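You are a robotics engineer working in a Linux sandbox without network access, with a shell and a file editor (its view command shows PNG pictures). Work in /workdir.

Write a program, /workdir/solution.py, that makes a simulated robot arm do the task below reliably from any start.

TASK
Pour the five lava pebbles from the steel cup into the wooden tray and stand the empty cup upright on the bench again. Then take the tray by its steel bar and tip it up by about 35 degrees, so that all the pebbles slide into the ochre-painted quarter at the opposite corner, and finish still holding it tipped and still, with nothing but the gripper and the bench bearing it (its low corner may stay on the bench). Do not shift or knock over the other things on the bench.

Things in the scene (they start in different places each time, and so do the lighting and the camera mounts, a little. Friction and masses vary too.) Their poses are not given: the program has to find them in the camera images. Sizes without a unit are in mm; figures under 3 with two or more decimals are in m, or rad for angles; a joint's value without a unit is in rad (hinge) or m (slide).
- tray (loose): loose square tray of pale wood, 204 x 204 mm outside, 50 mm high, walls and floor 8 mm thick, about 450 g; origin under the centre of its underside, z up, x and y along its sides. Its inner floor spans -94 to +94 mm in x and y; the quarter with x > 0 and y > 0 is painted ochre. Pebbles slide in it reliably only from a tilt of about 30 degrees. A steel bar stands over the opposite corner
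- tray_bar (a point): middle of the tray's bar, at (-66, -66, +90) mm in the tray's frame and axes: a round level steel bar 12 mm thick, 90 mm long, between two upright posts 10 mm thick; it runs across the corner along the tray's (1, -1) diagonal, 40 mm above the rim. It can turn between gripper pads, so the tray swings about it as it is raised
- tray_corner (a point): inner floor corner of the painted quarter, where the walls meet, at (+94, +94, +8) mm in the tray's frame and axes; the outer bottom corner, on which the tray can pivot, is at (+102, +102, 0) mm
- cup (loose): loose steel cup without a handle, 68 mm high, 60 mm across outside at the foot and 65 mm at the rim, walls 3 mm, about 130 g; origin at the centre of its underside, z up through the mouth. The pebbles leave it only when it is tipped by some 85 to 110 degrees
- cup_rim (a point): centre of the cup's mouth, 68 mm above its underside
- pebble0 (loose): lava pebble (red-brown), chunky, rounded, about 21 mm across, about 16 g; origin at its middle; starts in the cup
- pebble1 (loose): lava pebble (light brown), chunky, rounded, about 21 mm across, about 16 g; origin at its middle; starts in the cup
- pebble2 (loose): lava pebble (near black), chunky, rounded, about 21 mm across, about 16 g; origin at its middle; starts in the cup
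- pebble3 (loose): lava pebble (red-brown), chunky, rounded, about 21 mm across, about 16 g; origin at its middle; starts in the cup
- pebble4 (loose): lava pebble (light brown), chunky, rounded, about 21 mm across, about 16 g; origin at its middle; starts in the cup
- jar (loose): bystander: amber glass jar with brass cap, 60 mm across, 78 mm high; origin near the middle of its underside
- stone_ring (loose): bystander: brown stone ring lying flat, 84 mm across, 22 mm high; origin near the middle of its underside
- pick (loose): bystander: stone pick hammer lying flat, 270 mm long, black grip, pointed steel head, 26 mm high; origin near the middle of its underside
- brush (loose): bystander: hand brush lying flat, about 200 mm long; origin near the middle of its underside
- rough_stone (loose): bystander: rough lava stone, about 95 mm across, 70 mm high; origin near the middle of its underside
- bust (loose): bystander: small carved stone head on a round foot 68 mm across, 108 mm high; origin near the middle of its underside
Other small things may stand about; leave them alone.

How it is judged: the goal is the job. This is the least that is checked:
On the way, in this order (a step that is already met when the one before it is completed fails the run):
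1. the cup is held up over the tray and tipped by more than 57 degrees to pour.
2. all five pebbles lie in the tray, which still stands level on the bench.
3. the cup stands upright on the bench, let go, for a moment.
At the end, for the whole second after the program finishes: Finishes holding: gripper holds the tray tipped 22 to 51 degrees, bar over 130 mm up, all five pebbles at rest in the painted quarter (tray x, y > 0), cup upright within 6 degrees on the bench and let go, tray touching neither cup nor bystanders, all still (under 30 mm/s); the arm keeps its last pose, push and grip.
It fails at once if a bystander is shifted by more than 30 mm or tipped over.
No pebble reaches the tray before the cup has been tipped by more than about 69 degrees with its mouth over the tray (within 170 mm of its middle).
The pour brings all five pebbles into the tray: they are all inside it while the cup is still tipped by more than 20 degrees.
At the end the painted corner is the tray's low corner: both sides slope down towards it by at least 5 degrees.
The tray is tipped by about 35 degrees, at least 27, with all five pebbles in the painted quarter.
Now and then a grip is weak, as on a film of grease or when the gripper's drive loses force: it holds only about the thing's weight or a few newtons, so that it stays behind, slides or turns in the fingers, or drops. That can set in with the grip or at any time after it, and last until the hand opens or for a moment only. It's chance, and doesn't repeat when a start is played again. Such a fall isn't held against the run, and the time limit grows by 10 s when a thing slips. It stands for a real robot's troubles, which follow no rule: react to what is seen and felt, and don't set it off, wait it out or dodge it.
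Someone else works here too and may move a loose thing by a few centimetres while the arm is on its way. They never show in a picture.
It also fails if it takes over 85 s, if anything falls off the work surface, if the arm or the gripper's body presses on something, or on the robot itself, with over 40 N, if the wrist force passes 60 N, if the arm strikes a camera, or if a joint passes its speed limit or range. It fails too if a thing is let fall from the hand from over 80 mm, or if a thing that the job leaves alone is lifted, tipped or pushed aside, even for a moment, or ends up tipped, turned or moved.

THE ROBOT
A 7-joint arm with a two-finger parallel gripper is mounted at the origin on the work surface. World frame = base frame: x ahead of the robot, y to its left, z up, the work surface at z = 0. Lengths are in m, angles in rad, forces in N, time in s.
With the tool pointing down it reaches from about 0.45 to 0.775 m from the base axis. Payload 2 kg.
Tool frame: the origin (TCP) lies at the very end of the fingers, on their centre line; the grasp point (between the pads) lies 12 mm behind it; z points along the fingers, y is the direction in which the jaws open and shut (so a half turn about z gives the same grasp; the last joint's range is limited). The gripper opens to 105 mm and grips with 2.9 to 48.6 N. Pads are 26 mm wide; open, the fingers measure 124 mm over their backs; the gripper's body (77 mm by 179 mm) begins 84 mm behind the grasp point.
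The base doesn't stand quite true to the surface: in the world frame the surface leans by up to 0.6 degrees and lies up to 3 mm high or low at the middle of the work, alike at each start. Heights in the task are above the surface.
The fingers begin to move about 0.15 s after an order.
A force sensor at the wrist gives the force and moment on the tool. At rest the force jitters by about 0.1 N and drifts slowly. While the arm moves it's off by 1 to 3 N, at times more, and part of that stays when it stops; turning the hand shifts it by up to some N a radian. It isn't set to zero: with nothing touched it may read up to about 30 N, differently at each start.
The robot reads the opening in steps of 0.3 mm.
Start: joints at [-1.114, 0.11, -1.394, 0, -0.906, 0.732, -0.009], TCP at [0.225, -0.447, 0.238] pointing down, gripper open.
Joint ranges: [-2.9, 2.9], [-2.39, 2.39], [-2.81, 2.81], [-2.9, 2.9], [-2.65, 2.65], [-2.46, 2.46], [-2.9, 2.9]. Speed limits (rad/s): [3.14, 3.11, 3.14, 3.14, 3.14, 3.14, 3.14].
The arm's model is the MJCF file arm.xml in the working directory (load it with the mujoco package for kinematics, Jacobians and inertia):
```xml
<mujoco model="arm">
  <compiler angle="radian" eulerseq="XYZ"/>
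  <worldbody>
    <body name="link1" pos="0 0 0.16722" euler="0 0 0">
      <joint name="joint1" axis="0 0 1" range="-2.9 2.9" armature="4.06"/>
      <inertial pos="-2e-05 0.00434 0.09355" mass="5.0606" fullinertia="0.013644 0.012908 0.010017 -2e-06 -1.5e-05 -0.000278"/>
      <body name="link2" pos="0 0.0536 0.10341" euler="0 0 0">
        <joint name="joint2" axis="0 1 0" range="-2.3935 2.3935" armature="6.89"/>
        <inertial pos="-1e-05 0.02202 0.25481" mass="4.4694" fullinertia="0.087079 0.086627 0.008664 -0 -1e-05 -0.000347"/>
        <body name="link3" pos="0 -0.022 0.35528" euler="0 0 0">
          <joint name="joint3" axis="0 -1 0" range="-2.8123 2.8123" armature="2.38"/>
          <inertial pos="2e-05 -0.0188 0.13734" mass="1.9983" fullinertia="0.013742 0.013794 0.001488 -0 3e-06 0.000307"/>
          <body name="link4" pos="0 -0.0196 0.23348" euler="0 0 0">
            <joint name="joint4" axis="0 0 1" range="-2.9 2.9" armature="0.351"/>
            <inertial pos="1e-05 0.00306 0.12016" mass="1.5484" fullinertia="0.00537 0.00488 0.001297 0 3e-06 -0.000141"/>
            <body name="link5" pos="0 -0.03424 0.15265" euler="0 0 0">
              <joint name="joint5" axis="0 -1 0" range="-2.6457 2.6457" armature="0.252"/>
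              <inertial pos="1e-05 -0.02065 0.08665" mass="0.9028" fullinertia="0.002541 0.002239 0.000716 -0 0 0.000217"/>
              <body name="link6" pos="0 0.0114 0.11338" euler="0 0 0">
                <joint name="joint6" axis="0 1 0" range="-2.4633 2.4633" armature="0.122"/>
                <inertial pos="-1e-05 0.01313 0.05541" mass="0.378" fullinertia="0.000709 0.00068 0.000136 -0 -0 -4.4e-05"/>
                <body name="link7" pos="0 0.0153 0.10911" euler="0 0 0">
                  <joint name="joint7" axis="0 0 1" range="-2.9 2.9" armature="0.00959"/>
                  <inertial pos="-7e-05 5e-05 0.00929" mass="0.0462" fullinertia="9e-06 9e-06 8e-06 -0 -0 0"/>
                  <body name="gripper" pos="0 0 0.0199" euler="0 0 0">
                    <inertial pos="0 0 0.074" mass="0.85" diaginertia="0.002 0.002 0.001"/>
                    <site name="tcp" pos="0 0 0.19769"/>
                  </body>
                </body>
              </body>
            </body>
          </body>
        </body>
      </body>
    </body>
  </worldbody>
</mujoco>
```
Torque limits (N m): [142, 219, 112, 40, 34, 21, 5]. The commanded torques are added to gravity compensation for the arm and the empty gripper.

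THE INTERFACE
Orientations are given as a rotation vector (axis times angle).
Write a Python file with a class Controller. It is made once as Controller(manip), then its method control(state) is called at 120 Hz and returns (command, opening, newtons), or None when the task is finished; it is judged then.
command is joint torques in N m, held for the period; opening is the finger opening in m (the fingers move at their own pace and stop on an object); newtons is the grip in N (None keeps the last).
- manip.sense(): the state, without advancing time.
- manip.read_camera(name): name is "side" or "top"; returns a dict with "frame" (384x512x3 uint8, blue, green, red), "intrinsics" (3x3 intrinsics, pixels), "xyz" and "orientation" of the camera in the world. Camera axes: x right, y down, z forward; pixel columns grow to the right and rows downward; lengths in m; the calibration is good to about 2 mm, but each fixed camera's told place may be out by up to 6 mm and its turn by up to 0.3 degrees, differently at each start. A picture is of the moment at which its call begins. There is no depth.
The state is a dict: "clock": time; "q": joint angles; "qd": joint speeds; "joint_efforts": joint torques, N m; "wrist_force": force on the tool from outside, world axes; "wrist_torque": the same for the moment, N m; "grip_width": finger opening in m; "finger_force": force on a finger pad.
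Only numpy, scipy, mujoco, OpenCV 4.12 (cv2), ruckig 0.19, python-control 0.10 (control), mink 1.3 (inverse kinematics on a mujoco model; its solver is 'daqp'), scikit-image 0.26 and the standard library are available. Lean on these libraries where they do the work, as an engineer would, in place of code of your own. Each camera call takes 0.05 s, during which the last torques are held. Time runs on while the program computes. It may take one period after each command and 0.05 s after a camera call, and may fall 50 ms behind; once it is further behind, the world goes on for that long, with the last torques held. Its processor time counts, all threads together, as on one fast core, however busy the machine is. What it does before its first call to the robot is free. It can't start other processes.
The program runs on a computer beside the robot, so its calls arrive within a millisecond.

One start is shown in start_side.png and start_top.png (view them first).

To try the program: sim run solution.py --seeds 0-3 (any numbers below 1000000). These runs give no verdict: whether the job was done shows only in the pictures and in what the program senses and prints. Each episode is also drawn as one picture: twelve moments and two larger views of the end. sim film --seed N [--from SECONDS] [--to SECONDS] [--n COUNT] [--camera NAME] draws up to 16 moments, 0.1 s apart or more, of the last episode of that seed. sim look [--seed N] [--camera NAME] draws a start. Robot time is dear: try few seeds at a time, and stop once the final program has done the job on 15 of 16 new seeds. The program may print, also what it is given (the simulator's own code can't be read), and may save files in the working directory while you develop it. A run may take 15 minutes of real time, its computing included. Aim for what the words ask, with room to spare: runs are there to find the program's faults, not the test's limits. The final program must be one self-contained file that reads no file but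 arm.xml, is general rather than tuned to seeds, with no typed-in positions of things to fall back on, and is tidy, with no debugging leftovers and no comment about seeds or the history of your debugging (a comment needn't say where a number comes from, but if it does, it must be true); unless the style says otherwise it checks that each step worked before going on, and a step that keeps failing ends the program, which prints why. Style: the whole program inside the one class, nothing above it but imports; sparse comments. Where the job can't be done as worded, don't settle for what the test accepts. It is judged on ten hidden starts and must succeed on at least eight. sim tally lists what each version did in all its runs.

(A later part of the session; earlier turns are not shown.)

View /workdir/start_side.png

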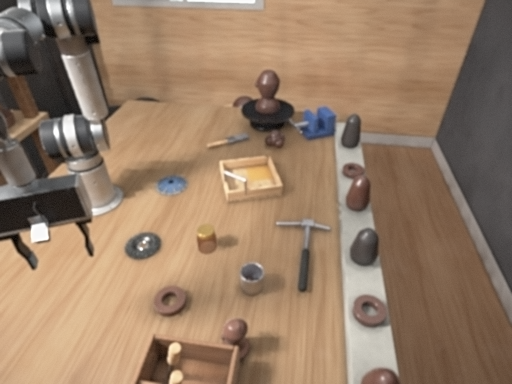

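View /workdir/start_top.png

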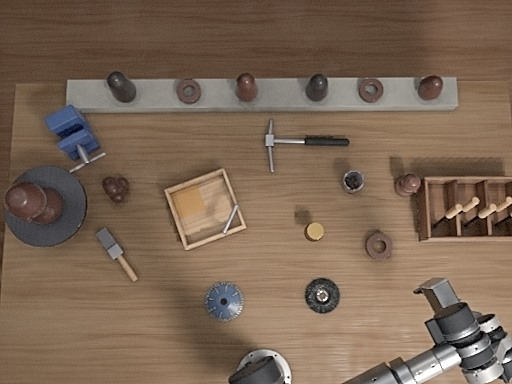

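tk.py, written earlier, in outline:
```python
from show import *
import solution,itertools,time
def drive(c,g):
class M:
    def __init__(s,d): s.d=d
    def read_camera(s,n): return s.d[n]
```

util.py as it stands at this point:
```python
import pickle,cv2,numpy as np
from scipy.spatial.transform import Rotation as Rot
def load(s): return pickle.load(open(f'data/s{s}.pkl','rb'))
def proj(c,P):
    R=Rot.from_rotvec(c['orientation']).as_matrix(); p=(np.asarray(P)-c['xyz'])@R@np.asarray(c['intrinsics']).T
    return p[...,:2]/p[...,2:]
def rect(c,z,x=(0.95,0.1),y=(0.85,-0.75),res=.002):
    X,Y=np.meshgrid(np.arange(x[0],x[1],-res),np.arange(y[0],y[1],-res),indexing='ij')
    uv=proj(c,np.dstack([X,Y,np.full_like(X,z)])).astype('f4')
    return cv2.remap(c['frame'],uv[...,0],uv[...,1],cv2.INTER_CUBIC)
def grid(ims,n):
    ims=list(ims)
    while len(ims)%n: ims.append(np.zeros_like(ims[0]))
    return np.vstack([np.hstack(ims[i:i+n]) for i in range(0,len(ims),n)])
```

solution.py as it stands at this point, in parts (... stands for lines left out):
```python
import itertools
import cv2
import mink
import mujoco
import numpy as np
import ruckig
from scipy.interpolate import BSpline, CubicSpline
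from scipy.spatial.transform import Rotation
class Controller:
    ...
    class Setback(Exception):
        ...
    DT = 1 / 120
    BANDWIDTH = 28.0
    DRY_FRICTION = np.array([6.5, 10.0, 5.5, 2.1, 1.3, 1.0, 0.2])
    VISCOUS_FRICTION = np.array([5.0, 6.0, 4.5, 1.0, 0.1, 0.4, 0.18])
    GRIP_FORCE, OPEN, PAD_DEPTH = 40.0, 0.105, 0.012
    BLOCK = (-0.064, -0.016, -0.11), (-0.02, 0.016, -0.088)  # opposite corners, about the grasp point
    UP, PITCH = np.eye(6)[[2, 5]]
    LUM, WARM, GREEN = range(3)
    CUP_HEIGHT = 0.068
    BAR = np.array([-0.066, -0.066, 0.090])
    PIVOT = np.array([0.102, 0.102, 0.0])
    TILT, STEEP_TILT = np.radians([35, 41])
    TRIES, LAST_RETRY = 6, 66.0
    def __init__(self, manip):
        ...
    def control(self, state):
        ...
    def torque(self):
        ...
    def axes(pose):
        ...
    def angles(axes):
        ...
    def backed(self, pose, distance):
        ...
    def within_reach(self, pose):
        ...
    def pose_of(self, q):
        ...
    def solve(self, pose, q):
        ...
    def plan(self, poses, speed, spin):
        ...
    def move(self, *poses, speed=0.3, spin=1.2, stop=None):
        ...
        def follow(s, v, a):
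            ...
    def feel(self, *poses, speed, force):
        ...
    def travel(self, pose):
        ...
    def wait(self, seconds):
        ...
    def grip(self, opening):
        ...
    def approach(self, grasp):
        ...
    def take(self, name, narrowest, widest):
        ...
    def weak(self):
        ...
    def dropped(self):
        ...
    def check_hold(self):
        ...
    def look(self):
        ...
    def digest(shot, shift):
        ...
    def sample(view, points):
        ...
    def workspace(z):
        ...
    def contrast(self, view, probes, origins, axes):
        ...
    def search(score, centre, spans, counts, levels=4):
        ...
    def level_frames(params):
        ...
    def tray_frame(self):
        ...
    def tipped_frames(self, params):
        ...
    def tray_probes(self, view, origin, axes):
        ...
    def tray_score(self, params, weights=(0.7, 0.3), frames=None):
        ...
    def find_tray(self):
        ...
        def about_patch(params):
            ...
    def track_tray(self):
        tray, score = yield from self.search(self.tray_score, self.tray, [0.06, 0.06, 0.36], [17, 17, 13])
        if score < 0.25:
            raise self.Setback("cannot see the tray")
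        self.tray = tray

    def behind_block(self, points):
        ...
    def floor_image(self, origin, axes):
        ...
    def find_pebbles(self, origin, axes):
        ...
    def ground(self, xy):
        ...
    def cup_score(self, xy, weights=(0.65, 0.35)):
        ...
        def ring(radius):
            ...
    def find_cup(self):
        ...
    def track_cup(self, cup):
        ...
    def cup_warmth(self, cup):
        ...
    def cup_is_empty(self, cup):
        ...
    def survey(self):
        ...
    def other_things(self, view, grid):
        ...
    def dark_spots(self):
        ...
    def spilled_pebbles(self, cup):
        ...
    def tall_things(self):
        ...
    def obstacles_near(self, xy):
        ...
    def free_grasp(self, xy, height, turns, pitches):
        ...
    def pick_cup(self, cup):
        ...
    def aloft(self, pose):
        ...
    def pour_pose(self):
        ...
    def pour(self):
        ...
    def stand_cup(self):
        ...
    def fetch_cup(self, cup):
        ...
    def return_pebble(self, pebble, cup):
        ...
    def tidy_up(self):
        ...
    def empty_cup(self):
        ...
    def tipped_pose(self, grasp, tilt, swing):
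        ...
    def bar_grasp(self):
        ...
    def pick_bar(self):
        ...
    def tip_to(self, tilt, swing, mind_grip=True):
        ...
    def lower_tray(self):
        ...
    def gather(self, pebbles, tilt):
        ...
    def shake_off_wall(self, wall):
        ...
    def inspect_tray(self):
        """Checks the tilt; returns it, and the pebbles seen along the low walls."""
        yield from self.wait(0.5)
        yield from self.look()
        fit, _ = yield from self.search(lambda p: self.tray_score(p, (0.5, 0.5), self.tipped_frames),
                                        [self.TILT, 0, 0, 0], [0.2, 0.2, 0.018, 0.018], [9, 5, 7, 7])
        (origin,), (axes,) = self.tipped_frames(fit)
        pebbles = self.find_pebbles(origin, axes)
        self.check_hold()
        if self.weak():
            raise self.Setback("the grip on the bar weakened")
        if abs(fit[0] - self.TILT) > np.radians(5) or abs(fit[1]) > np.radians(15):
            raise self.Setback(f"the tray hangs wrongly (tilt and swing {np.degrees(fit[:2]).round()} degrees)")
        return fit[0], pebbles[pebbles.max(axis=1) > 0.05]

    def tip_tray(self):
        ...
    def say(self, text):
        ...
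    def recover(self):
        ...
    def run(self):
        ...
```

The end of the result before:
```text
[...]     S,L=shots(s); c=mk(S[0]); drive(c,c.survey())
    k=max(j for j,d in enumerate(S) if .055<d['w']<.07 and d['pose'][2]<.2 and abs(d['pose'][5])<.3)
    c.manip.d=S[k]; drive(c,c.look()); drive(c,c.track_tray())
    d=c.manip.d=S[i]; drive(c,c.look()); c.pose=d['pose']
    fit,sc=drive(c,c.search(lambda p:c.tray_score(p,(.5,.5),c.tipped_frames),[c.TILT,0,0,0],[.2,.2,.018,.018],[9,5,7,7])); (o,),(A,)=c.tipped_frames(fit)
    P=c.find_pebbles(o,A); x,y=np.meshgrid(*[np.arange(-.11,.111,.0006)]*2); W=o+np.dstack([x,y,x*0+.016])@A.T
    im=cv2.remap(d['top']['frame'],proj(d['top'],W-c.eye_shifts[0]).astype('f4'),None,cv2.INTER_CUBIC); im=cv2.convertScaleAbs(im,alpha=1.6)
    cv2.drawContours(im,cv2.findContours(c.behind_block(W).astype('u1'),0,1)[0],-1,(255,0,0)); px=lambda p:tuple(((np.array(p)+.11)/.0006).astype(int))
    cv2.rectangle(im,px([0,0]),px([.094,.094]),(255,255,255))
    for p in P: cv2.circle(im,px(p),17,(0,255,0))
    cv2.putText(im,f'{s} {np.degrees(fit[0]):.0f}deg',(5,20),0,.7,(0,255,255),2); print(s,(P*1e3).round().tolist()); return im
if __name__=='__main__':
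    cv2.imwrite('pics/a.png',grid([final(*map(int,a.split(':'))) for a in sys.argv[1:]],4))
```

```bash
cd /workdir && cat > tt.py <<'P'
from tk import *
import glob
for s in sorted(int(f[6:-4]) for f in glob.glob('data/r[0-9]*.pkl')):
    S,L=shots(s)
    if 'pose' not in S[0]: continue
    c=mk(S[0])
    try: drive(c,c.survey())
    except Exception as e: print(s,e); continue
    out=[]
    for j,d in enumerate(S):
        if .055<d['w']<.07 and d['pose'][2]<.2 and abs(d['pose'][5])<.3 or (j>0 and d['pose'][2]>.14 and d['w']<.07 and d['w']>.05):
            c.manip.d=d; drive(c,c.look()); t,sc=drive(c,c.search(c.tray_score,c.tray,[.06,.06,.36],[17,17,13]))
            _,f=drive(c,c.search(c.tray_score,t+[0,0,np.pi/4],[.06,.06,.36],[17,17,13]))
            _,f2=drive(c,c.search(c.tray_score,t+[.1,-.1,0],[.06,.06,.36],[17,17,13]))
            out.append(f"{j}:{sc:.2f}(top {c.tray_score(t[None],(1,0))[0]:.2f} side {c.tray_score(t[None],(0,1))[0]:.2f}|false {f:.2f},{f2:.2f}) d={(1e3*(t-c.tray)).round()}"); c.tray=t
    print(s,*out)
P
python tt.py
```

```text
0 3:0.62(top 0.68 side 0.49|false 0.16,0.14) d=[0. 0. 8.] 4:0.41(top 0.39 side 0.46|false 0.17,0.17) d=[1. 0. 8.] 7:0.63(top 0.70 side 0.48|false 0.17,0.15) d=[ 0.  0. -8.] 9:0.57(top 0.60 side 0.49|false 0.16,0.15) d=[-1.  0. -8.]
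1 3:0.61(top 0.70 side 0.39|false 0.17,0.09) d=[0. 0. 0.] 4:0.39(top 0.40 side 0.38|false 0.16,0.12) d=[-1.  0.  0.] 7:0.61(top 0.70 side 0.40|false 0.19,0.08) d=[0. 0. 0.] 9:0.50(top 0.56 side 0.35|false 0.19,0.17) d=[ 0. -1.  0.]
2 3:0.48(top 0.46 side 0.54|false 0.18,0.18) d=[15. -9.  0.] 6:0.62(top 0.66 side 0.53|false 0.19,0.15) d=[1. 1. 0.]
3 3:0.52(top 0.51 side 0.55|false 0.19,0.16) d=[-12.  21.   8.] 6:0.62(top 0.72 side 0.37|false 0.17,0.19) d=[ 0.  2. -7.]
4 3:0.36(top 0.36 side 0.35|false 0.21,0.12) d=[-1. -1.  7.] 6:0.56(top 0.64 side 0.36|false 0.21,0.13) d=[1. 1. 0.]
5 3:0.44(top 0.44 side 0.42|false 0.17,0.16) d=[ 0. -1.  0.] 6:0.56(top 0.62 side 0.42|false 0.17,0.18) d=[0. 2. 0.]
6 3:0.40(top 0.39 side 0.42|false 0.16,0.20) d=[ 0.  1. 15.] 6:0.55(top 0.62 side 0.37|false 0.17,0.14) d=[  0.  -1. -15.]
7 3:0.43(top 0.45 side 0.37|false 0.20,0.15) d=[  1.  -2. -22.] 6:0.56(top 0.62 side 0.41|false 0.19,0.18) d=[-1.  3. 15.]
8 3:0.38(top 0.35 side 0.44|false 0.19,0.12) d=[  7.  13. -15.] 6:0.59(top 0.68 side 0.39|false 0.18,0.14) d=[2. 0. 7.]
9 3:0.42(top 0.48 side 0.27|false 0.17,0.17) d=[-20. -11.  -8.] 6:0.51(top 0.62 side 0.26|false 0.16,0.12) d=[ 1.  0. 15.]
10 2:0.51(top 0.55 side 0.41|false 0.19,0.14) d=[0. 0. 0.] 5:0.37(top 0.35 side 0.44|false 0.19,0.15) d=[0. 0. 8.] 6:0.36(top 0.33 side 0.43|false 0.16,0.15) d=[ 2. -1.  8.] 7:0.37(top 0.34 side 0.45|false 0.16,0.16) d=[ 0.  1. -8.]
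11 2:0.51(top 0.54 side 0.44|false 0.16,0.16) d=[-1.  0.  0.] 4:0.50(top 0.52 side 0.47|false 0.16,0.12) d=[ 1. -1.  0.] 6:0.48(top 0.49 side 0.45|false 0.16,0.10) d=[14.  5.  8.]
12 2:0.45(top 0.50 side 0.35|false 0.15,0.11) d=[-1.  0.  8.] 5:0.36(top 0.38 side 0.32|false 0.14,0.13) d=[ 3.  0. -8.]
13 2:0.51(top 0.53 side 0.45|false 0.20,0.16) d=[-18. -27.  -8.] 5:0.36(top 0.32 side 0.45|false 0.16,0.15) d=[ 1.  0. 23.]
14 4:0.45(top 0.48 side 0.37|false 0.18,0.14) d=[ -1.   0. -15.] 6:0.45(top 0.48 side 0.36|false 0.18,0.18) d=[-1.  0.  0.] 8:0.41(top 0.44 side 0.36|false 0.20,0.17) d=[  2.  18. -45.]
15 2:0.32(top 0.36 side 0.21|false 0.14,0.11) d=[-1.  0.  0.] 5:0.35(top 0.39 side 0.24|false 0.18,0.14) d=[3. 2. 0.]
16 2:0.40(top 0.40 side 0.40|false 0.17,0.14) d=[20. -4. -7.] 5:0.40(top 0.38 side 0.43|false 0.21,0.17) d=[  0.   3. -30.] 12:0.40(top 0.37 side 0.47|false 0.23,0.16) d=[  3.  -6. -23.]
17 2:0.38(top 0.35 side 0.44|false 0.15,0.13) d=[ 0.  1. 15.] 5:0.39(top 0.38 side 0.42|false 0.20,0.16) d=[ 1. -1. -7.]
18 7:0.49(top 0.56 side 0.32|false 0.20,0.13) d=[31. 14.  0.] 10:0.46(top 0.52 side 0.33|false 0.20,0.10) d=[ 0.  0. 15.]
19 4:0.43(top 0.48 side 0.32|false 0.16,0.20) d=[ 0. -1.  0.] 6:0.38(top 0.44 side 0.27|false 0.17,0.15) d=[-1.  0.  7.]
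20 2:0.58(top 0.64 side 0.42|false 0.15,0.20) d=[-21.  16.   0.] 8:0.55(top 0.59 side 0.44|false 0.19,0.21) d=[ 0. -3. -8.] 10:0.42(top 0.41 side 0.44|false 0.19,0.19) d=[ -1.   1. -30.]
21 4:0.41(top 0.46 side 0.30|false 0.17,0.15) d=[-1.  0. -8.] 6:0.41(top 0.46 side 0.32|false 0.20,0.13) d=[ 1.  1. 15.] 7:0.41(top 0.46 side 0.31|false 0.16,0.14) d=[1. 0. 7.] 8:0.40(top 0.43 side 0.33|false 0.17,0.15) d=[0. 1. 0.]
22 2:0.44(top 0.43 side 0.46|false 0.20,0.14) d=[-1.  0.  7.]
23 2:0.49(top 0.51 side 0.43|false 0.18,0.18) d=[22. 18.  0.] 4:0.53(top 0.57 side 0.45|false 0.19,0.14) d=[ 0. -1. -8.]
118
2006 6:0.55(top 0.60 side 0.44|false 0.17,0.21) d=[15. 18. -8.] 10:0.33(top 0.28 side 0.45|false 0.16,0.15) d=[1. 1. 0.]
3000 2:0.51(top 0.56 side 0.40|false 0.16,0.11) d=[10. 13.  8.] 4:0.35(top 0.33 side 0.38|false 0.16,0.15) d=[ 2.  0. 38.] 5:0.32(top 0.29 side 0.40|false 0.15,0.15) d=[0. 5. 0.] 6:0.34(top 0.32 side 0.38|false 0.15,0.12) d=[ 0. -1.  8.]
3004 2:0.38(top 0.47 side 0.18|false 0.15,0.17) d=[0. 0. 0.] 4:0.24(top 0.22 side 0.30|false 0.18,0.13) d=[  0.   5. -30.]
```

```bash
cd /workdir && python - <<'P'
s=open('solution.py').read()
s=s.replace("""        if score < 0.25:
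            raise self.Setback("cannot see the tray")""","""        # The arm may hide most of the tray, so a weak match will do if it confirms the last one.
        if score < (0.15 if np.linalg.norm((tray - self.tray)[:2]) < 0.01 else 0.25):
            raise self.Setback("cannot see the tray")""")
open('solution.py','w').write(s)
P
cat > tt2.py <<'P'
from tk import *
import glob
for s in sorted(int(f[6:-4]) for f in glob.glob('data/r[0-9]*.pkl')):
    S,L=shots(s)
    try:
      c=mk(S[0]); drive(c,c.survey())
      for i,d in enumerate(S):
        if d['w']<.016 and d['pose'][2]>.17:
            k=max(j for j,e in enumerate(S[:i]) if .055<e['w']<.07 and e['pose'][2]<.2 and abs(e['pose'][5])<.3)
            c.manip.d=S[k]; drive(c,c.look()); drive(c,c.track_tray())
            c.manip.d=d; drive(c,c.look()); c.pose=d['pose']
            f=lambda w:lambda p:c.tray_score(p,w,c.tipped_frames)
            fit,sc=drive(c,c.search(f((.5,.5)),[c.TILT,0,0,0],[.2,.2,.018,.018],[9,5,7,7]))
            (o,),(A,)=c.tipped_frames(fit)
            print(s,i,np.degrees(fit[:2]).round(1),(1e3*fit[2:]).round(),'score %.2f top %.2f side %.2f nominal %.2f'%(sc,f((1,0))(fit[None])[0],f((0,1))(fit[None])[0],f((.5,.5))(np.array([[c.TILT,0,0,0]]))[0]),'bar-hand',(1e3*(o+A@c.BAR-d['pose'][:3])).round(),'pitch %.0f'%np.degrees(S[k]['pose'][5]))
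    except Exception as e: print(s,repr(e))
P
python tt2.py
```

```text
0 11 [36.1 -3.6] [-7.  1.] score 0.24 top 0.27 side 0.20 nominal 0.21 bar-hand [-2. -6. -0.] pitch -0
1 11 [35.7  0.7] [1. 5.] score 0.26 top 0.46 side 0.03 nominal 0.14 bar-hand [ 1. -3. -1.] pitch -0
2 ValueError('max() iterable argument is empty')
3 ValueError('max() iterable argument is empty')
4 ValueError('max() iterable argument is empty')
5 ValueError('max() iterable argument is empty')
6 ValueError('max() iterable argument is empty')
7 ValueError('max() iterable argument is empty')
8 ValueError('max() iterable argument is empty')
9 ValueError('max() iterable argument is empty')
10 8 [35.7  0.7] [-1. -6.] score 0.22 top 0.34 side 0.09 nominal 0.17 bar-hand [-0. -1.  4.] pitch 12
11 7 [35.  0.] [-5. -6.] score 0.29 top 0.37 side 0.20 nominal 0.09 bar-hand [-5. -4.  2.] pitch 12
12 6 [35.  -1.4] [-4. -2.] score 0.19 top 0.32 side 0.07 nominal 0.12 bar-hand [-2. -2.  2.] pitch 10
12 7 [35.  -1.4] [-5. -2.] score 0.18 top 0.30 side 0.06 nominal 0.10 bar-hand [-3. -2.  2.] pitch 10
13 6 [35.7 -2.9] [-5. -4.] score 0.20 top 0.35 side 0.05 nominal 0.18 bar-hand [ 1. -1.  4.] pitch 10
14 9 [36.8  0. ] [  6. -10.] score 0.25 top 0.49 side 0.02 nominal 0.12 bar-hand [ 4. -2.  7.] pitch 12
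15 6 [36.1  0.7] [ 1. -7.] score 0.16 top 0.31 side 0.01 nominal 0.10 bar-hand [-2. -1.  5.] pitch 10
16 6 [35.  -1.4] [  2. -11.] score 0.24 top 0.44 side 0.04 nominal 0.01 bar-hand [  4. -10.   2.] pitch 10
16 7 [35.7 -1.4] [  1. -12.] score 0.24 top 0.45 side 0.04 nominal 0.01 bar-hand [ 3. -8.  4.] pitch 10
16 8 [35.7 -1.4] [  1. -12.] score 0.24 top 0.45 side 0.03 nominal 0.01 bar-hand [ 3. -8.  4.] pitch 10
16 9 [35.7 -1.4] [  1. -12.] score 0.25 top 0.45 side 0.04 nominal 0.01 bar-hand [ 3. -8.  4.] pitch 10
16 13 [35.  -1.4] [  2. -11.] score 0.24 top 0.45 side 0.04 nominal 0.02 bar-hand [  4. -10.   2.] pitch 10
17 6 [35.4  0. ] [-3. -5.] score 0.22 top 0.37 side 0.06 nominal 0.13 bar-hand [-3. -2.  3.] pitch 10
18 11 [33.9 -4.3] [-8.  6.] score 0.20 top 0.31 side 0.09 nominal 0.16 bar-hand [-4.  0. -0.] pitch 12
19 7 [35.  0.] [ 3. -5.] score 0.17 top 0.35 side -0.01 nominal 0.10 bar-hand [ 2. -3.  2.] pitch 12
20 11 [35.7  0.7] [  3. -13.] score 0.20 top 0.41 side -0.01 nominal -0.00 bar-hand [ 1. -8.  4.] pitch 12
20 12 [36.1  0. ] [  3. -14.] score 0.20 top 0.40 side -0.01 nominal 0.00 bar-hand [ 2. -8.  5.] pitch 12
20 13 [36.1  0. ] [  3. -14.] score 0.20 top 0.40 side -0.01 nominal -0.01 bar-hand [ 2. -8.  5.] pitch 12
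21 9 [34.3  2.9] [ 1. -2.] score 0.17 top 0.28 side 0.05 nominal 0.08 bar-hand [-2. -6.  0.] pitch 12
23 5 [34.6 -3.6] [-2. -5.] score 0.20 top 0.23 side 0.17 nominal 0.08 bar-hand [ 2. -8.  2.] pitch 12
2006 11 [35.7  0.7] [ 0. -9.] score 0.25 top 0.48 side 0.02 nominal 0.07 bar-hand [-1. -4.  4.] pitch 12
3000 7 [36.4 -1.4] [-8. -3.] score 0.21 top 0.36 side 0.06 nominal 0.16 bar-hand [-3.  3.  6.] pitch 12
3004 5 [37.9 -2.1] [ -1. -11.] score 0.21 top 0.37 side 0.05 nominal 0.12 bar-hand [1. 1. 9.] pitch 12
```

```bash
cd /workdir && python - <<'P'
s=open('solution.py').read()
s=s.replace("if abs(fit[0] - self.TILT) > np.radians(5) or abs(fit[1]) > np.radians(15):","if not 30 < np.degrees(fit[0]) < 43 or abs(fit[1]) > np.radians(15):")
open('solution.py','w').write(s)
P
cp solution.py keep.py; grep -n 'print(' solution.py; cat ends.py; sim run solution.py --seeds 4000-4007 | tee f4.log; python ends.py f4.log
```

```text
717:        print(f"{self.state['clock']:5.1f} s: {text}")
import sys,re,cv2,numpy as np
from util import grid
ims=[]
for s,p in re.findall(r'seed (\d+) drawn, picture: (\S+)',open(sys.argv[1]).read()):
    f=cv2.imread(p)[675:]; im=np.hstack([cv2.resize(f[130:320,130:500],None,fx=2,fy=2,interpolation=cv2.INTER_CUBIC),f[50:430,840:1030]]); im=cv2.convertScaleAbs(im,alpha=1.25)
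    cv2.putText(im,s,(5,20),0,.7,(0,255,255),2); ims.append(im)
cv2.imwrite('pics/a.png',grid(ims,2))
seed 4000: ran (31.29 s)
  peaks (forces smoothed over 0.04 s; joint_speed as a share of its limit): {'wrist_N': 10.04, 'joint_speed': 0.57}; upsets: ['tray was moved 28 mm at 8.8 s']
  printed:
     21.6 s: the cup stands empty; counted 5 pebbles in the tray
     30.0 s: holding the tray at 38 degrees; no pebble seen off the paint
seed 4001: ran (34.25 s)
  peaks (forces smoothed over 0.04 s; joint_speed as a share of its limit): {'wrist_N': 14.82, 'joint_speed': 0.57}
  printed:
     21.3 s: the cup stands empty; counted 5 pebbles in the tray
     27.1 s: shaking the tray, as all the pebbles lie along one wall
     33.0 s: holding the tray at 35 degrees; no pebble seen off the paint
seed 4002: ran (32.82 s)
  peaks (forces smoothed over 0.04 s; joint_speed as a share of its limit): {'wrist_N': 13.83, 'joint_speed': 0.57}; upsets: ['tray was moved 17 mm at 8.2 s']
  printed:
     21.7 s: the cup stands empty; counted 5 pebbles in the tray
     31.5 s: holding the tray at 35 degrees; no pebble seen off the paint
seed 4003: ran (31.22 s)
  peaks (forces smoothed over 0.04 s; joint_speed as a share of its limit): {'wrist_N': 6.87, 'joint_speed': 0.57}
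  printed:
     21.1 s: the cup stands empty; counted 5 pebbles in the tray
     29.9 s: holding the tray at 35 degrees; no pebble seen off the paint
seed 4004: ran (32.72 s)
  peaks (forces smoothed over 0.04 s; joint_speed as a share of its limit): {'wrist_N': 12.53, 'joint_speed': 0.57}; upsets: ['tray was moved 32 mm at 8.6 s']
  printed:
     21.9 s: the cup stands empty; counted 5 pebbles in the tray
     31.4 s: holding the tray at 35 degrees; no pebble seen off the paint
seed 4005: ran (37.37 s)
  peaks (forces smoothed over 0.04 s; joint_speed as a share of its limit): {'wrist_N': 7.28, 'joint_speed': 0.49}
  printed:
     22.3 s: counted only 4 pebbles in the tray; trying again
     26.8 s: the cup stands empty; counted 5 pebbles in the tray
     36.1 s: holding the tray at 34 degrees; no pebble seen off the paint
seed 4006: ran (32.92 s)
  peaks (forces smoothed over 0.04 s; joint_speed as a share of its limit): {'wrist_N': 14.7, 'joint_speed': 0.57}
  printed:
     22.4 s: the cup stands empty; counted 5 pebbles in the tray
     31.6 s: holding the tray at 35 degrees; no pebble seen off the paint
seed 4007: ran (33.29 s)
  peaks (forces smoothed over 0.04 s; joint_speed as a share of its limit): {'wrist_N': 19.54, 'joint_speed': 0.57}; upsets: ['tray was moved 26 mm at 8.3 s']
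  printed:
     21.7 s: the cup stands empty; counted 5 pebbles in the tray
     32.0 s: holding the tray at 34 degrees; no pebble seen off the paint
seed 4000 drawn, picture: /workdir/pics/film_194_4000.png
seed 4001 drawn, picture: /workdir/pics/film_194_4001.png
seed 4002 drawn, picture: /workdir/pics/film_194_4002.png
seed 4003 drawn, picture: /workdir/pics/film_194_4003.png
seed 4004 drawn, picture: /workdir/pics/film_194_4004.png
seed 4005 drawn, picture: /workdir/pics/film_194_4005.png
seed 4006 drawn, picture: /workdir/pics/film_194_4006.png
seed 4007 drawn, picture: /workdir/pics/film_194_4007.png
8 run
```

View /workdir/pics/a.png

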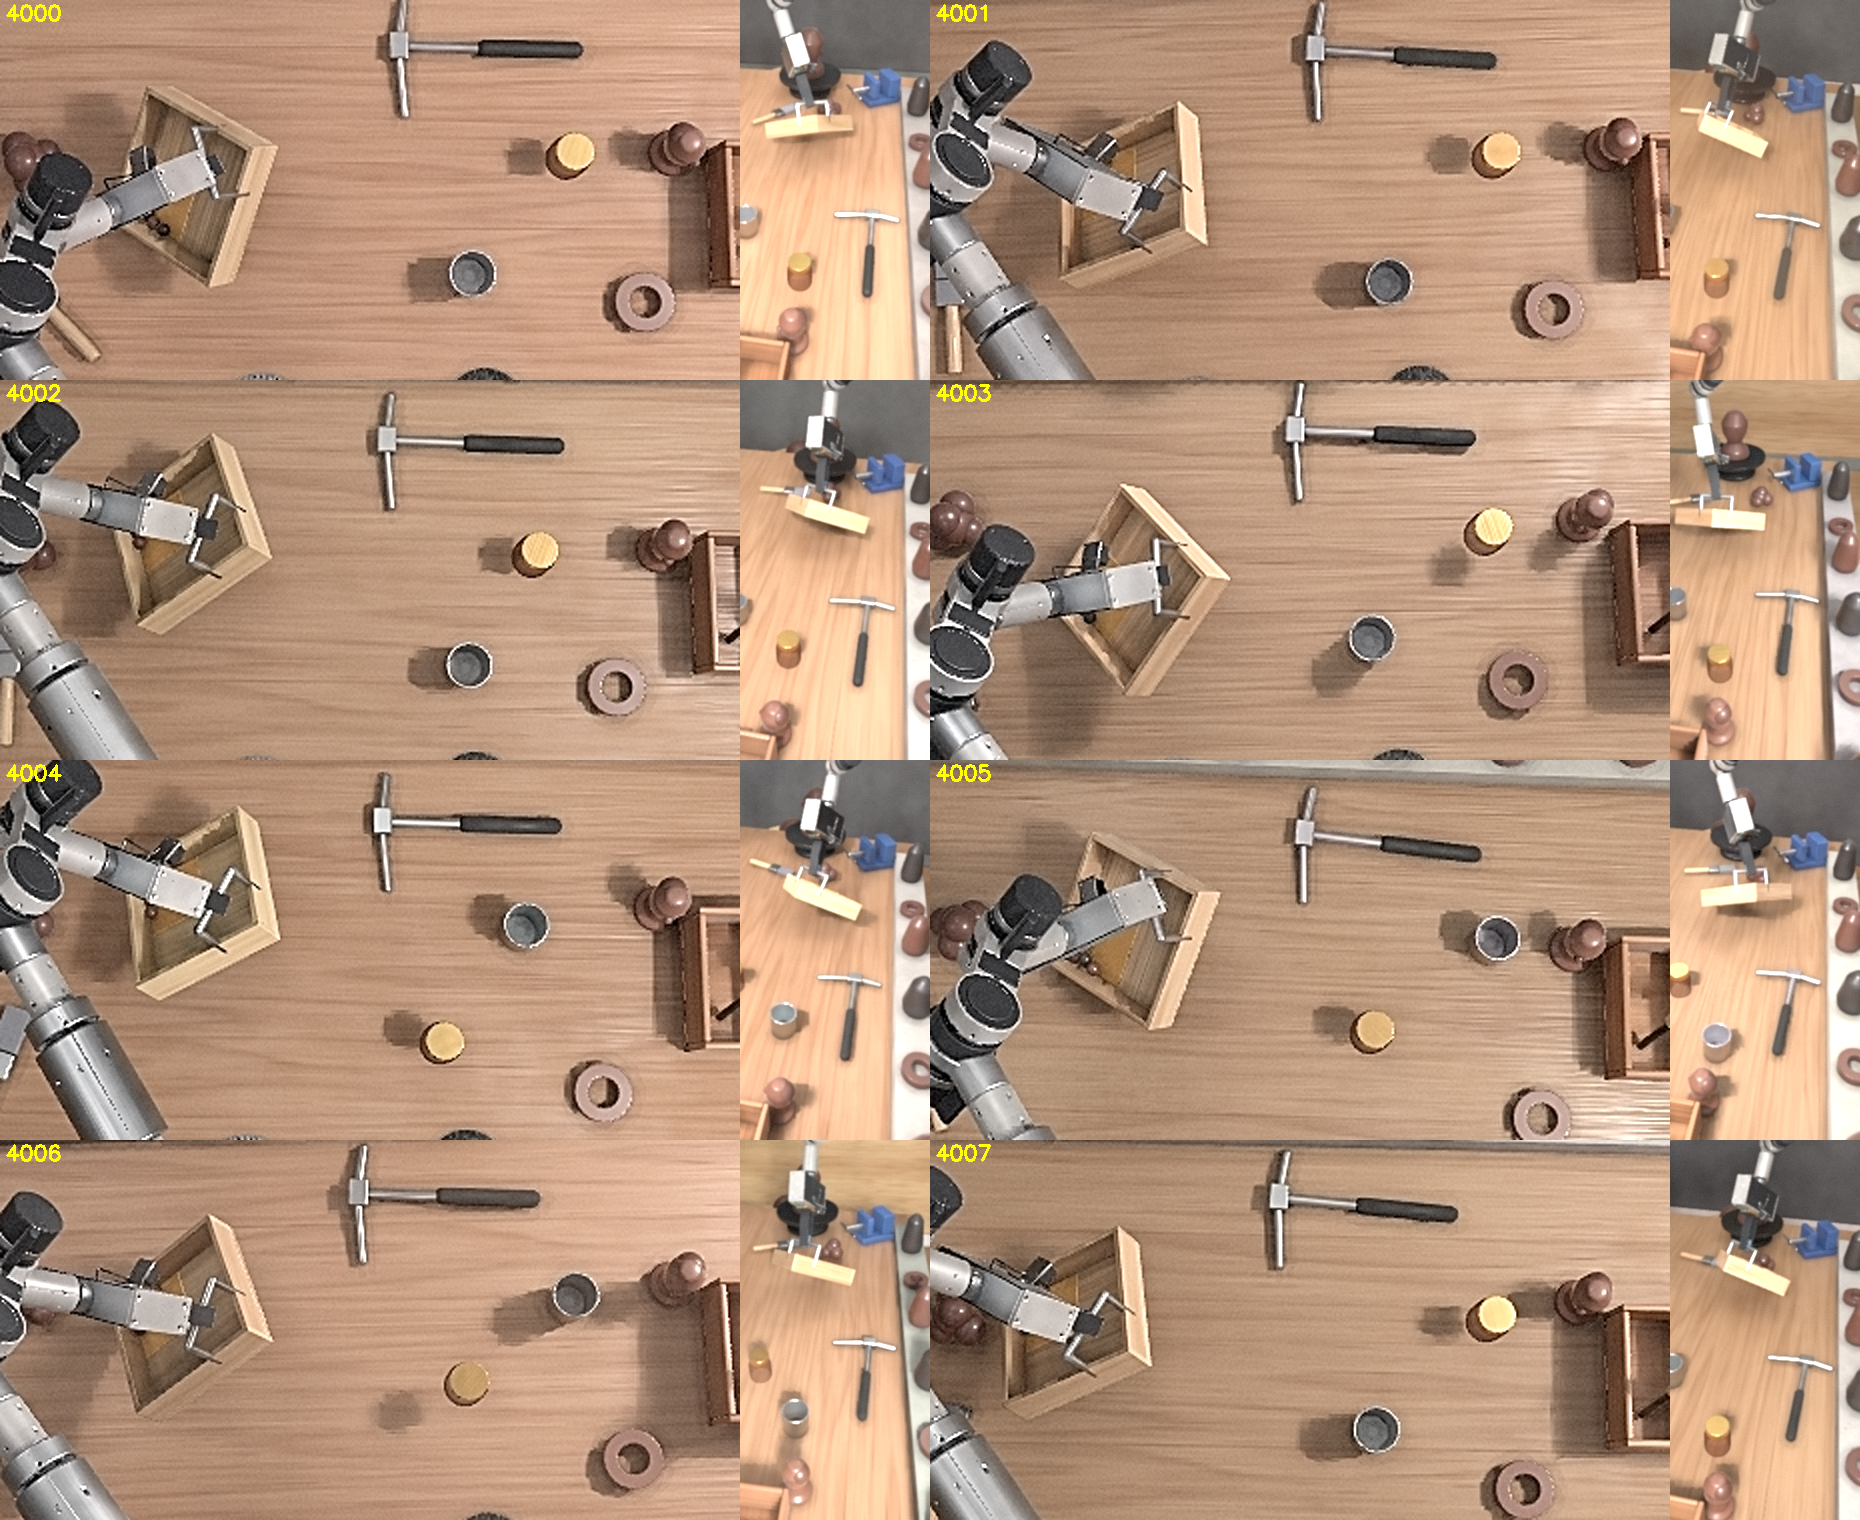

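```bash
cd /workdir && sim run solution.py --seeds 4008-4015 | tee f5.log; python ends.py f5.log; sim tally | tail -15
```

View /workdir/pics/a.png

```text
seed 4008: ran (33.57 s)
  peaks (forces smoothed over 0.04 s; joint_speed as a share of its limit): {'wrist_N': 7.99, 'joint_speed': 0.57}; upsets: ['tray was moved 23 mm at 9.0 s']
  printed:
     22.1 s: the cup stands empty; counted 5 pebbles in the tray
     26.6 s: shaking the tray, as all the pebbles lie along one wall
     32.3 s: holding the tray at 36 degrees; no pebble seen off the paint
seed 4009: ran (50.33 s)
  peaks (forces smoothed over 0.04 s; joint_speed as a share of its limit): {'wrist_N': 10.67, 'joint_speed': 0.57}
  printed:
      8.7 s: the grip on the cup weakened; trying again
     18.4 s: the grip on the cup weakened; trying again
     40.0 s: the cup stands empty; counted 5 pebbles in the tray
     49.0 s: holding the tray at 36 degrees; no pebble seen off the paint
seed 4010: ran (39.25 s)
  peaks (forces smoothed over 0.04 s; joint_speed as a share of its limit): {'wrist_N': 8.37, 'joint_speed': 0.51}; upsets: ['tray was moved 19 mm at 16.0 s']
  printed:
      7.1 s: the grip on the cup weakened; trying again
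     29.4 s: the cup stands empty; counted 5 pebbles in the tray
     38.0 s: holding the tray at 33 degrees; no pebble seen off the paint
seed 4011: ran (40.08 s)
  peaks (forces smoothed over 0.04 s; joint_speed as a share of its limit): {'wrist_N': 6.05, 'joint_speed': 0.53}; upsets: ['tray was moved 21 mm at 16.5 s']
  printed:
      7.0 s: the grip on the cup weakened; trying again
     29.9 s: the cup stands empty; counted 5 pebbles in the tray
     38.8 s: holding the tray at 37 degrees; no pebble seen off the paint
seed 4012: ran (32.22 s)
  peaks (forces smoothed over 0.04 s; joint_speed as a share of its limit): {'wrist_N': 14.38, 'joint_speed': 0.57}
  printed:
     21.2 s: the cup stands empty; counted 5 pebbles in the tray
     30.9 s: holding the tray at 35 degrees; no pebble seen off the paint
seed 4013: ran (41.08 s)
  peaks (forces smoothed over 0.04 s; joint_speed as a share of its limit): {'wrist_N': 7.48, 'joint_speed': 0.51}
  printed:
      6.9 s: the grip on the cup weakened; trying again
     29.7 s: the cup stands empty; counted 5 pebbles in the tray
     34.1 s: shaking the tray, as all the pebbles lie along one wall
     39.8 s: holding the tray at 34 degrees; no pebble seen off the paint
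seed 4014: ran (39.8 s)
  peaks (forces smoothed over 0.04 s; joint_speed as a share of its limit): {'wrist_N': 12.29, 'joint_speed': 0.51}; upsets: ['tray was moved 34 mm at 15.3 s']
  printed:
      7.1 s: the grip on the cup weakened; trying again
     28.4 s: the cup stands empty; counted 5 pebbles in the tray
     32.9 s: shaking the tray, as all the pebbles lie along one wall
     38.5 s: holding the tray at 34 degrees; no pebble seen off the paint
seed 4015: ran (31.37 s)
  peaks (forces smoothed over 0.04 s; joint_speed as a share of its limit): {'wrist_N': 7.52, 'joint_speed': 0.55}
  printed:
     21.4 s: the cup stands empty; counted 5 pebbles in the tray
     30.1 s: holding the tray at 36 degrees; no pebble seen off the paint
seed 4008 drawn, picture: /workdir/pics/film_202_4008.png
seed 4009 drawn, picture: /workdir/pics/film_202_4009.png
seed 4010 drawn, picture: /workdir/pics/film_202_4010.png
seed 4011 drawn, picture: /workdir/pics/film_202_4011.png
seed 4012 drawn, picture: /workdir/pics/film_202_4012.png
seed 4013 drawn, picture: /workdir/pics/film_202_4013.png
seed 4014 drawn, picture: /workdir/pics/film_202_4014.png
seed 4015 drawn, picture: /workdir/pics/film_202_4015.png
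8 run
versions 1-5: 135 runs
version 6, dev.py: 7 runs, on seeds 10,18-23; peak wrist force 15 N, highest fall 54 mm, largest shift of a thing to be left alone 0 mm
version 7, dev.py: 8 runs, on seeds 10-11,18-23; peak wrist force 20 N, highest fall 92 mm, largest shift of a thing to be left alone 0 mm
version 8, dev.py: 2 runs, on seeds 18,23; peak wrist force 20 N, highest fall 92 mm, largest shift of a thing to be left alone 0 mm
version 9, dev.py: 2 runs, on seeds 18,23; peak wrist force 20 N, highest fall 92 mm, largest shift of a thing to be left alone 0 mm
version 10, dev.py: 2 runs, on seeds 18,23; peak wrist force 23 N, highest fall 92 mm, largest shift of a thing to be left alone 0 mm
version 11, solution.py: 8 runs, on seeds 1000-1007; peak wrist force 47 N, highest fall 52 mm, largest shift of a thing to be left alone 0 mm
version 12, dev.py: 2 runs, on seeds 10,14; peak wrist force 14 N, highest fall 50 mm, largest shift of a thing to be left alone 0 mm
version 13, dev.py: 2 runs, on seeds 14,2006; peak wrist force 11 N, highest fall 56 mm, largest shift of a thing to be left alone 0 mm
version 14, solution.py: 8 runs, on seeds 2000-2007; peak wrist force 15 N, highest fall 57 mm, largest shift of a thing to be left alone 0 mm
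version 15, solution.py: 8 runs, on seeds 3000-3007; peak wrist force 17 N, highest fall 52 mm, largest shift of a thing to be left alone 0 mm
version 16, dev.py: 2 runs, on seeds 3000,3004; peak wrist force 13 N, highest fall 52 mm, largest shift of a thing to be left alone 0 mm
version 17, solution.py as it stands: 16 runs, on seeds 4000-4015; peak wrist force 20 N, highest fall 56 mm, largest shift of a thing to be left alone 0 mm
```

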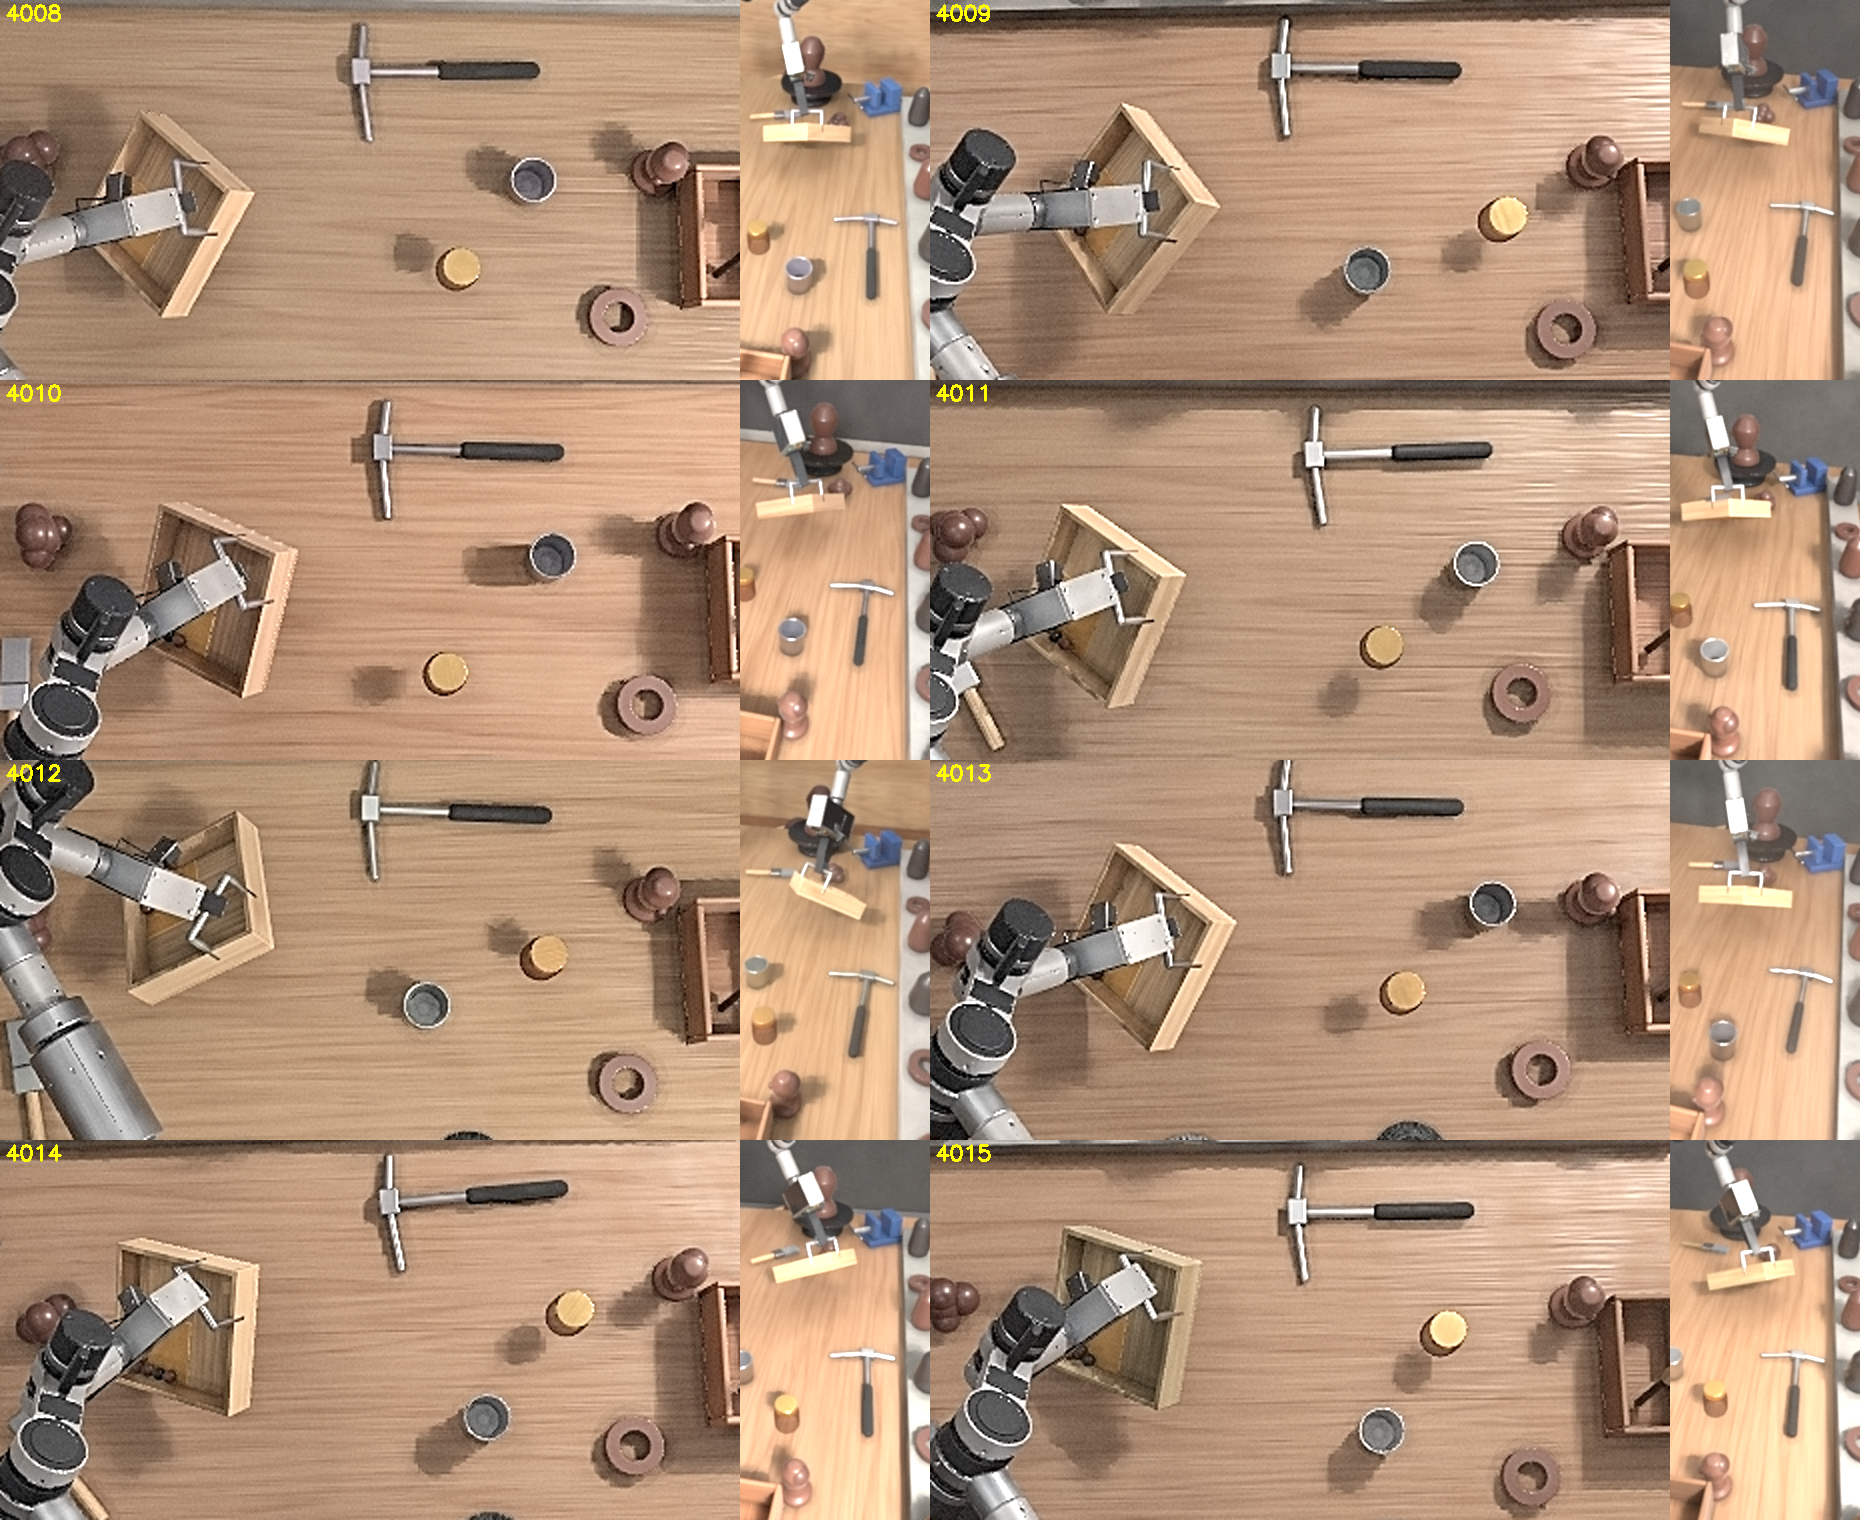

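```bash
cd /workdir && python - <<'P'
import cv2,glob,numpy as np
from util import grid
ims=[]
for s,(x,y) in {4014:(160,225),4000:(165,220),4005:(160,200),4010:(180,255)}.items():
    f=cv2.imread(glob.glob(f'pics/film_*_{s}.png')[0])[675:]; cx,cy=130+x//2,130+y//2
    im=cv2.convertScaleAbs(cv2.resize(f[cy-30:cy+30,cx-30:cx+30],None,fx=8,fy=8,interpolation=cv2.INTER_CUBIC),alpha=1.9)
    cv2.putText(im,str(s),(5,20),0,.7,(0,255,255),2); ims.append(im)
cv2.imwrite('pics/a.png',grid(ims,4))
P
cmp solution.py keep.py; grep -n -i 'seed\|debug\|pickle\|open(' solution.py
```

View /workdir/pics/a.png

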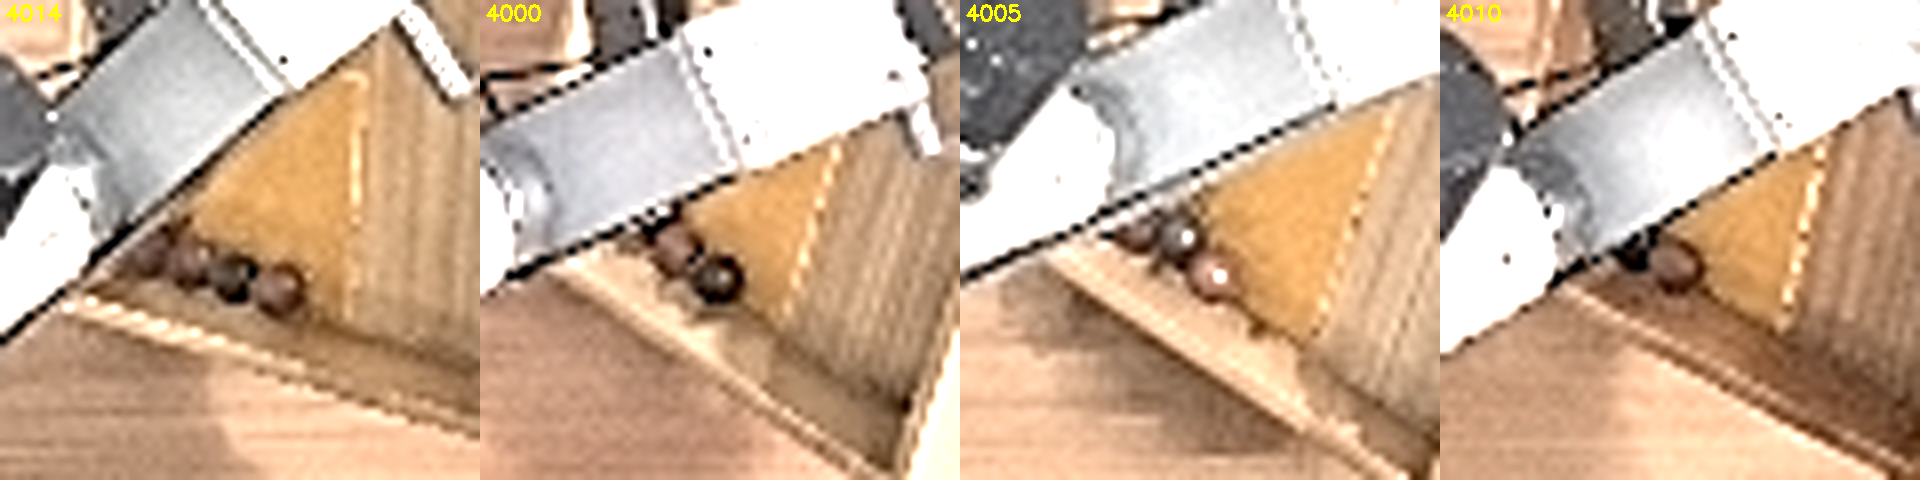

